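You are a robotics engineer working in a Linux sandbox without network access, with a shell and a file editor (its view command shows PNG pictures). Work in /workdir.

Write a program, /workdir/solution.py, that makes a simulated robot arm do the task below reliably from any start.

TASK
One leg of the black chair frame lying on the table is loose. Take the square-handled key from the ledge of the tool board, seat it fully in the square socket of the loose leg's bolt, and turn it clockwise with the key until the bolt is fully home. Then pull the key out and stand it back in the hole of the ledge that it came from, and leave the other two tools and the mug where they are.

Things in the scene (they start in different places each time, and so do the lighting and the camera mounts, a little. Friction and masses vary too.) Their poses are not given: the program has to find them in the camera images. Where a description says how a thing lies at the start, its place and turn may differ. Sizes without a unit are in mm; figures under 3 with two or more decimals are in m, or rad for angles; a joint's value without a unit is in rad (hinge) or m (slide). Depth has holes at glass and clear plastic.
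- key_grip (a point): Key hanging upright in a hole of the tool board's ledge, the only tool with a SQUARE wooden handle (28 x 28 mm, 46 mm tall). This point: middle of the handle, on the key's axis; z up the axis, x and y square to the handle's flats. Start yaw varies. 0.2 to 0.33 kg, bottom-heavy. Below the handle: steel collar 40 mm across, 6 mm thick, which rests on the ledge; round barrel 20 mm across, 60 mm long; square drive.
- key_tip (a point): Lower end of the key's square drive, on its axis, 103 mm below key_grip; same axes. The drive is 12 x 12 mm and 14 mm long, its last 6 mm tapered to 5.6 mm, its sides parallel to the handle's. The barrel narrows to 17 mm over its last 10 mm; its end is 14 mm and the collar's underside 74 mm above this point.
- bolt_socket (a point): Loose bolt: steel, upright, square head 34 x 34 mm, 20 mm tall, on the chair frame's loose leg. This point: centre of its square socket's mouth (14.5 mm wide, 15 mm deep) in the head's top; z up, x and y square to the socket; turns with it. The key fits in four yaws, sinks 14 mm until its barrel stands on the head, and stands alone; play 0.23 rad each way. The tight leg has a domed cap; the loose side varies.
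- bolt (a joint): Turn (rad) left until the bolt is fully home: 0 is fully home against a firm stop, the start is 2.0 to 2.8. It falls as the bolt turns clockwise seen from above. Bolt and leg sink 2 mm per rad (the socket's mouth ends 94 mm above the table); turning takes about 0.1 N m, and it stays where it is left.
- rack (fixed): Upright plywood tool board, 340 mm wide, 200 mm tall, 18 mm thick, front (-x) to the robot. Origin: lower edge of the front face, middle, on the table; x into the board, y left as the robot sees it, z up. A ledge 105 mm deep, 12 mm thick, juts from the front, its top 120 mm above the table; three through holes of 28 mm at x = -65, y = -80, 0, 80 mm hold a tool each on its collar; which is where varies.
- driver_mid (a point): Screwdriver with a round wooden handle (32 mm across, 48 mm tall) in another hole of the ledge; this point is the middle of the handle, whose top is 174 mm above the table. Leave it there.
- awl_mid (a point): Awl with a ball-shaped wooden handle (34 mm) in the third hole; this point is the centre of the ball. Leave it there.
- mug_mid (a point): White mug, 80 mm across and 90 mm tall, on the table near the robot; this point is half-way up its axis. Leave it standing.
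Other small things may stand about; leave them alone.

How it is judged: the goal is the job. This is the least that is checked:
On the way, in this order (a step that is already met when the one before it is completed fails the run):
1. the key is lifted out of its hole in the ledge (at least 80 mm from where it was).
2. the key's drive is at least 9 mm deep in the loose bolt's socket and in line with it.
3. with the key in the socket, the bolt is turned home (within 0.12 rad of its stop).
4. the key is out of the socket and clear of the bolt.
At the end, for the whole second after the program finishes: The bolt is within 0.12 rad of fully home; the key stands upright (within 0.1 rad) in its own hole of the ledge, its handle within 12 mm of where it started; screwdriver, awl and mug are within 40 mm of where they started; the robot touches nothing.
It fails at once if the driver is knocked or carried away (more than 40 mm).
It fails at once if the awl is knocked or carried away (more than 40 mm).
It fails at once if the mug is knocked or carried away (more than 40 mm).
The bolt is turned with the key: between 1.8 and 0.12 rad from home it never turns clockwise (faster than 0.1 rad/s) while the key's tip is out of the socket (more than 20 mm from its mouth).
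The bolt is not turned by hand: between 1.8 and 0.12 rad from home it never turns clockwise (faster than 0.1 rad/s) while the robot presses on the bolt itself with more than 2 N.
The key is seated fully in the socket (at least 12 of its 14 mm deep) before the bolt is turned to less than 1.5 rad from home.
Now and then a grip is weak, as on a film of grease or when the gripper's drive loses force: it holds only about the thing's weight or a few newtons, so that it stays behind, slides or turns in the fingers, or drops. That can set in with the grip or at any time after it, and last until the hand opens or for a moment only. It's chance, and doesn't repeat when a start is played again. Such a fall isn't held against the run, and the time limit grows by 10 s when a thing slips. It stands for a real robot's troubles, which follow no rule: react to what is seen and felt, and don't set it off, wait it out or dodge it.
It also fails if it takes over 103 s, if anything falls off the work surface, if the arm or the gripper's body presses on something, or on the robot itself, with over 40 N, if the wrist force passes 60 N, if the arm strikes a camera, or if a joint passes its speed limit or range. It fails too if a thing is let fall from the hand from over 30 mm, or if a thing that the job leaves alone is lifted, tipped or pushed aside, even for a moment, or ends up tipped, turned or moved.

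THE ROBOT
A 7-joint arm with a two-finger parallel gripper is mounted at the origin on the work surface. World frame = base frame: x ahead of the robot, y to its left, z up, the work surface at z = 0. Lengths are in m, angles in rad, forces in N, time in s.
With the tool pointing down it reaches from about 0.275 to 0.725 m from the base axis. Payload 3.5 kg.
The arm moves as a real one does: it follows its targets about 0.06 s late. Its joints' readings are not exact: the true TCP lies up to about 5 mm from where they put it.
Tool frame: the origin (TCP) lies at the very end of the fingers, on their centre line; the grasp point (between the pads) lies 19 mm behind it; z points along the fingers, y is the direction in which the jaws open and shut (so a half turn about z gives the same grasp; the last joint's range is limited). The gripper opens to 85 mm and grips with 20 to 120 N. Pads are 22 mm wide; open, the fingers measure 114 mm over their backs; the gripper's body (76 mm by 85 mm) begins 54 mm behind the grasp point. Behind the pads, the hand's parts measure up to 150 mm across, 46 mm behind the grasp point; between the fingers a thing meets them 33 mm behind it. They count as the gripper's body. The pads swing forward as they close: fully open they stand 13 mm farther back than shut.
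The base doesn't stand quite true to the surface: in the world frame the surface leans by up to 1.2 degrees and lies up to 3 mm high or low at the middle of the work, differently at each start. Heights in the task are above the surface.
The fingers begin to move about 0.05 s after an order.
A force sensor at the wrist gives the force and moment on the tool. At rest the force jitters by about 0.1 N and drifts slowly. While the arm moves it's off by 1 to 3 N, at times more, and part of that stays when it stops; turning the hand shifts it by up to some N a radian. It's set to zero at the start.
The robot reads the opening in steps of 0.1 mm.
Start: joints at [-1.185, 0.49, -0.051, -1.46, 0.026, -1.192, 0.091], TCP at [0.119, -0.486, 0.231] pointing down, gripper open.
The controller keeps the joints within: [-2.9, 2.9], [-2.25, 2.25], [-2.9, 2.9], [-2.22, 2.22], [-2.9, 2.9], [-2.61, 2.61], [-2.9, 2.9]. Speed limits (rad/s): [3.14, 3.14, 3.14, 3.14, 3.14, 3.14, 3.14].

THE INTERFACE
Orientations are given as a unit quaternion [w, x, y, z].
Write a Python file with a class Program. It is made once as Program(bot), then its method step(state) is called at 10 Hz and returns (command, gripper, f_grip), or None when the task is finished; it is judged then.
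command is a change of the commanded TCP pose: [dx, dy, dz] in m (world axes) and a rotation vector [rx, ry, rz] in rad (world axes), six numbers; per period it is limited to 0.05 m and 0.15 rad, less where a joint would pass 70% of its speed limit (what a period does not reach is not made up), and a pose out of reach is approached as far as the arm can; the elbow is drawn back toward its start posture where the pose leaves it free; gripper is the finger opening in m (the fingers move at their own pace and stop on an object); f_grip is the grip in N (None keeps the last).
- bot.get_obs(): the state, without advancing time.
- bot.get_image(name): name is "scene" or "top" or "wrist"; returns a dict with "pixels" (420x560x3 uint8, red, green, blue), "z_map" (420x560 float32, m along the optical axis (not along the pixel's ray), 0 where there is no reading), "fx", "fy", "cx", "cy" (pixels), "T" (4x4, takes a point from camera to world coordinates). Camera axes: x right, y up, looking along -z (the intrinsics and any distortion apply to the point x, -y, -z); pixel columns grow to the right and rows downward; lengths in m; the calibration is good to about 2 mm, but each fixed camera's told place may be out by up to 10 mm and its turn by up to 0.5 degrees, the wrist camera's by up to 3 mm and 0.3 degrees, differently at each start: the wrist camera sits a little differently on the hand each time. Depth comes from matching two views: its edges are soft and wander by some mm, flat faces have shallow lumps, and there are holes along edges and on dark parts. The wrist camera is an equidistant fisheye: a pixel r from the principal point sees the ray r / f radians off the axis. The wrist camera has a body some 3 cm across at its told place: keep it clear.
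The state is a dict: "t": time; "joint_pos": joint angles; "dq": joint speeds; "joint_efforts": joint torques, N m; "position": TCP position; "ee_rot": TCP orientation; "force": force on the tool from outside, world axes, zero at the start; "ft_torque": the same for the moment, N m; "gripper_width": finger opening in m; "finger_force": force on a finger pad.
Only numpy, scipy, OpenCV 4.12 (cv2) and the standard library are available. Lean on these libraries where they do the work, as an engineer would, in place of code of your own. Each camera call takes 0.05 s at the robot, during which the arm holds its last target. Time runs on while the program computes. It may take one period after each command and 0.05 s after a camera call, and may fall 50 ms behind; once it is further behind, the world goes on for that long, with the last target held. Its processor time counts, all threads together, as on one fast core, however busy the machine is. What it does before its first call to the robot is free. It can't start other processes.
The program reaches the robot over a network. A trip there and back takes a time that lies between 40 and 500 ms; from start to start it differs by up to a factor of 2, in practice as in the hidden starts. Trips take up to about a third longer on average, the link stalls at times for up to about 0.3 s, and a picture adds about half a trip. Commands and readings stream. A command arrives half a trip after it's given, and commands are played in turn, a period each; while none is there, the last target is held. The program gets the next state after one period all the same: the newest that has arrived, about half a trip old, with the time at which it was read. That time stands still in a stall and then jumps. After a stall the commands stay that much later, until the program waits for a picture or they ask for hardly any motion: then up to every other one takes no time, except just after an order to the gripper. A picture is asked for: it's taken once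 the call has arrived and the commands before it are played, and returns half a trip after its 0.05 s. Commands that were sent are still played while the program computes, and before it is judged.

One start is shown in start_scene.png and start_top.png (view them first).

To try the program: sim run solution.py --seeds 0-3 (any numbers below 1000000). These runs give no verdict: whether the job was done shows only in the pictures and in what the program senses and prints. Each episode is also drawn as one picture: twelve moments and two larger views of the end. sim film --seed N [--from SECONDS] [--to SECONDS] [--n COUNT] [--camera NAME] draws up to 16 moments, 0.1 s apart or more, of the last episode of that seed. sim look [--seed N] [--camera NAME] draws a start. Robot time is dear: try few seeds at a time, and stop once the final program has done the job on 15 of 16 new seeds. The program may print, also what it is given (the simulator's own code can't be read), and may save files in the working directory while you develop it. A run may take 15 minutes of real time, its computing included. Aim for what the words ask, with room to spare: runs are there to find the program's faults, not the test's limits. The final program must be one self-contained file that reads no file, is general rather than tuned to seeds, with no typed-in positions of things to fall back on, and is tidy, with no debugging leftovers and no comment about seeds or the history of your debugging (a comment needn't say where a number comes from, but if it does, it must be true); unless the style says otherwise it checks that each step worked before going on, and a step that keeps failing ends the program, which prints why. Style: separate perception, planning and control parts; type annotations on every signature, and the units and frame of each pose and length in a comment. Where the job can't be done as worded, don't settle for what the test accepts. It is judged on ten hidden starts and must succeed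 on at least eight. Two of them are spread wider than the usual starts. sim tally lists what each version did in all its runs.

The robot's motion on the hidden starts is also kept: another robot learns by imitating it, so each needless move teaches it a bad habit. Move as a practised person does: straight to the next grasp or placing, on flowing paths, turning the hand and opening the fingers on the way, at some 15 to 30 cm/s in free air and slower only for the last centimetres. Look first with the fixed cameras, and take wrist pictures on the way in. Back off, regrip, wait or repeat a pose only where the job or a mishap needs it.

View /workdir/start_scene.png

View /workdir/start_top.png

```bash
cd /workdir; ls -la; sim --help; sim run --help; sim look --help; sim film --help; nproc; python3 -c "import sys;print(sys.version)"; pip list 2>/dev/null
```

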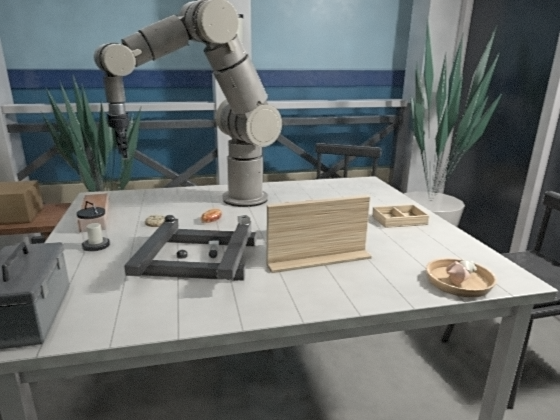

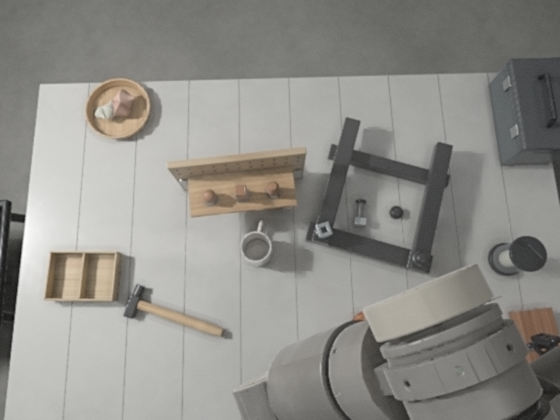

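```text
total 604
drwxr-xr-x  3 agent agent   4096 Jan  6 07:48 .
drwxr-xr-x 23 root  root    4096 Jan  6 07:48 ..
drwxr-xr-x  2 agent agent   4096 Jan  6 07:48 pics
-rw-r--r--  1 agent agent 332268 Jan  1  1970 start_scene.png
-rw-r--r--  1 agent agent 267902 Jan  1  1970 start_top.png
usage: sim [-h] {run,look,film,tally} ...

positional arguments:
  {run,look,film,tally}

options:
  -h, --help            show this help message and exit
usage: sim run [-h] [--seeds SEEDS] [--film] program

positional arguments:
  program

options:
  -h, --help     show this help message and exit
  --seeds SEEDS
  --film
usage: sim look [-h] [--seed SEED] [--camera CAMERA]

options:
  -h, --help       show this help message and exit
  --seed SEED
  --camera CAMERA
usage: sim film [-h] [--seed SEED] [--from START] [--to STOP] [--n N]
                [--camera CAMERA]

options:
  -h, --help       show this help message and exit
  --seed SEED
  --from START
  --to STOP
  --n N
  --camera CAMERA
4
3.13.15 (main, Aug  5 2026, 12:25:43) [GCC 15.3.0]
```

```bash
cd /workdir; mkdir -p data; python3 -c "import numpy,scipy,cv2;print(numpy.__version__,scipy.__version__,cv2.__version__)"; python3 -c "import matplotlib" ; cat > cap.py <<'E'
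import numpy as np, pickle, time, os
class Program:
    def __init__(self, bot):
        self.bot=bot
        d={'obs':bot.get_obs()}
        for n in ['top','scene','wrist']:
            d[n]=bot.get_image(n)
            print(n,{k:v for k,v in d[n].items() if k not in('pixels','z_map')}, bot.get_obs()['t'])
        print(d['obs'])
        k=len(os.listdir('/workdir/data'))
        fn='/workdir/data/s_%d.pkl'%int(abs(d['top']['T'][0,3])*1e7)
        pickle.dump(d,open(fn,'wb')); print(fn)
    def step(self,s):
        return None
E
time sim run cap.py --seeds 0-1; ls data pics
```

```text
2.3.5 1.16.1 4.12.0
seed 0: ran (2.02 s)
  peaks (forces smoothed over 0.04 s; joint_speed as a share of its limit): {'wrist_N': 0.17, 'joint_speed': 0.0}
  printed:
    top {'fx': 449.42893022790173, 'fy': 449.42893022790173, 'cx': 278.5783281160032, 'cy': 208.50524104322827, 'T': array([[-0.02670914,  0.97352713, -0.22700562,  0.25581403],
           [-0.99954974, -0.02911489, -0.00725542,  0.01212796],
           [-0.01367259,  0.22670963,  0.97386642,  1.22711202],
           [ 0.        ,  0.        ,  0.        ,  1.        ]])} 0.175
    scene {'fx': 419.42191675699877, 'fy': 419.42191675699877, 'cx': 276.0081761511092, 'cy': 211.4745008924733, 'T': array([[ 0.21756723, -0.36783119,  0.90408225,  1.77183189],
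           [ 0.97587026,  0.06443395, -0.20862767, -0.25516704],
           [ 0.01848617,  0.92765753,  0.37297423,  0.63987978],
           [ 0.        ,  0.        ,  0.        ,  1.        ]])} 0.425
    wrist {'fx': 325.19226210127806, 'fy': 325.19226210127806, 'cx': 279.99620605406767, 'cy': 210.71016331171646, 'T': array([[-0.97067434,  0.23048998,  0.06830594,  0.15581828],
           [-0.24039514, -0.92920219, -0.28070174, -0.54937644],
           [-0.00122891, -0.28889039,  0.95736139,  0.3698813 ],
           [ 0.        ,  0.        ,  0.        ,  1.        ]])} 0.6583
    {'t': 0.0, 'joint_pos': array([-1.18449926,  0.49766679, -0.04894234, -1.46028107,  0.026722  ,
           -1.19231042,  0.09110245]), 'dq': array([ 0.00021763,  0.00114675,  0.0004298 , -0.00013251,  0.0013415 ,
            0.00144946,  0.00013472]), 'joint_efforts': array([-6.84472761e-01, -6.39232066e+01, -7.37245626e+00,  2.74702343e+01,
           -1.98690522e+00,  7.19910220e-03,  7.75583855e-03]), 'position': array([ 0.12016336, -0.48443634,  0.22716012]), 'ee_rot': array([-0.002769  ,  0.78731791, -0.61653371, -0.00300479]), 'force': array([0., 0., 0.]), 'ft_torque': array([-0.00198619, -0.00128474, -0.00298755]), 'finger_force': 0.0, 'gripper_width': 0.08544600000000001}
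    /workdir/data/s_2558140.pkl
seed 1: ran (2.02 s)
  peaks (forces smoothed over 0.04 s; joint_speed as a share of its limit): {'wrist_N': 0.25, 'joint_speed': 0.0}
  printed:
    top {'fx': 449.42893022790173, 'fy': 449.42893022790173, 'cx': 278.5783281160032, 'cy': 208.50524104322827, 'T': array([[-0.03827733,  0.97496843, -0.21902377,  0.25355449],
           [-0.99920843, -0.0397206 , -0.00218833,  0.03923524],
           [-0.01083331,  0.21876663,  0.97571707,  1.24661753],
           [ 0.        ,  0.        ,  0.        ,  1.        ]])} 0.1667
    scene {'fx': 419.42191675699877, 'fy': 419.42191675699877, 'cx': 276.0081761511092, 'cy': 211.4745008924733, 'T': array([[ 0.2347567 , -0.33488595,  0.91254627,  1.78585623],
           [ 0.97203694,  0.07528798, -0.22243178, -0.26762492],
           [ 0.00578552,  0.93924604,  0.34319587,  0.57768981],
           [ 0.        ,  0.        ,  0.        ,  1.        ]])} 0.4167
    wrist {'fx': 325.19226210127806, 'fy': 325.19226210127806, 'cx': 279.99620605406767, 'cy': 210.71016331171646, 'T': array([[-9.70808971e-01,  2.29321180e-01,  7.02974988e-02,
             1.54790049e-01],
           [-2.39853528e-01, -9.27593648e-01, -2.86426794e-01,
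            -5.47394984e-01],
           [-4.76217024e-04, -2.94926805e-01,  9.55519729e-01,
             3.67495196e-01],
           [ 0.00000000e+00,  0.00000000e+00,  0.00000000e+00,
             1.00000000e+00]])} 0.6417
    {'t': 0.0, 'joint_pos': array([-1.18472165,  0.49773402, -0.04906304, -1.4666023 ,  0.02669512,
           -1.1922772 ,  0.0910987 ]), 'dq': array([-0.00101422,  0.00529286,  0.00377458, -0.00203865,  0.00159618,
            0.00100791,  0.00076255]), 'joint_efforts': array([ 7.80409302e-01, -6.44211688e+01, -6.78173131e+00,  2.28117799e+01,
           -1.90755698e+00, -3.12756656e-02,  7.58317040e-03]), 'position': array([ 0.11890506, -0.48158009,  0.22523464]), 'ee_rot': array([-0.00442928,  0.78715981, -0.61670672, -0.00571187]), 'force': array([0., 0., 0.]), 'ft_torque': array([ 0.00294814, -0.00674522,  0.00199564]), 'finger_force': 0.0, 'gripper_width': 0.08544600000000001}
    /workdir/data/s_2535544.pkl
2 run
data:
s_2535544.pkl
s_2558140.pkl

pics:
Traceback (most recent call last):
  File "<string>", line 1, in <module>
    import matplotlib
ModuleNotFoundError: No module named 'matplotlib'

real	0m7.321s
user	0m0.025s
sys	0m0.009s
```

```bash
cd /workdir; mv data/s_2558140.pkl data/seed0.pkl; mv data/s_2535544.pkl data/seed1.pkl; sed -i '/print(n,/d;/print(d\[/d' cap.py; sim run cap.py --seeds 2-11 > cap.log; python3 - <<'E'
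import re,os
t=open('cap.log').read()
for s,f in re.findall(r'seed (\d+):.*?(/workdir/data/s_\d+.pkl)',t,re.S): os.rename(f,f'data/seed{s}.pkl')
E
cat > util.py <<'E'
import pickle,numpy as np,cv2
def load(s): return pickle.load(open(f'/workdir/data/seed{s}.pkl','rb'))
def cloud(im,fish=False):
    z=im['z_map'];v,u=np.indices(z.shape)
    x=(u-im['cx'])/im['fx'];y=(v-im['cy'])/im['fy']
    if fish:
        r=np.hypot(x,y)+1e-9;k=np.tan(r)/r;x=x*k;y=y*k
    p=np.stack([x*z,-y*z,-z],-1)
    return p@im['T'][:3,:3].T+im['T'][:3,3]
def hcol(P,z,lo=-.02,hi=.22):
    c=cv2.applyColorMap(np.clip((P[...,2]-lo)/(hi-lo)*255,0,255).astype('u1'),cv2.COLORMAP_TURBO);c[z==0]=0;return c
E
python3 - <<'E'
from util import *
ims=[load(s)['top']['pixels'][...,::-1] for s in range(12)]
cv2.imwrite('a.png',np.vstack([np.hstack(ims[i:i+3]) for i in range(0,12,3)]))
r=[]
for s in (0,1):
    im=load(s)['top'];P=cloud(im)
    r.append(np.hstack([cv2.resize(a[90:310,140:480],None,fx=2.8,fy=2.8,interpolation=cv2.INTER_NEAREST) for a in(im['pixels'][...,::-1],hcol(P,im['z_map']))]))
cv2.imwrite('b.png',np.vstack(r))
E
```

View /workdir/a.png

View /workdir/b.png

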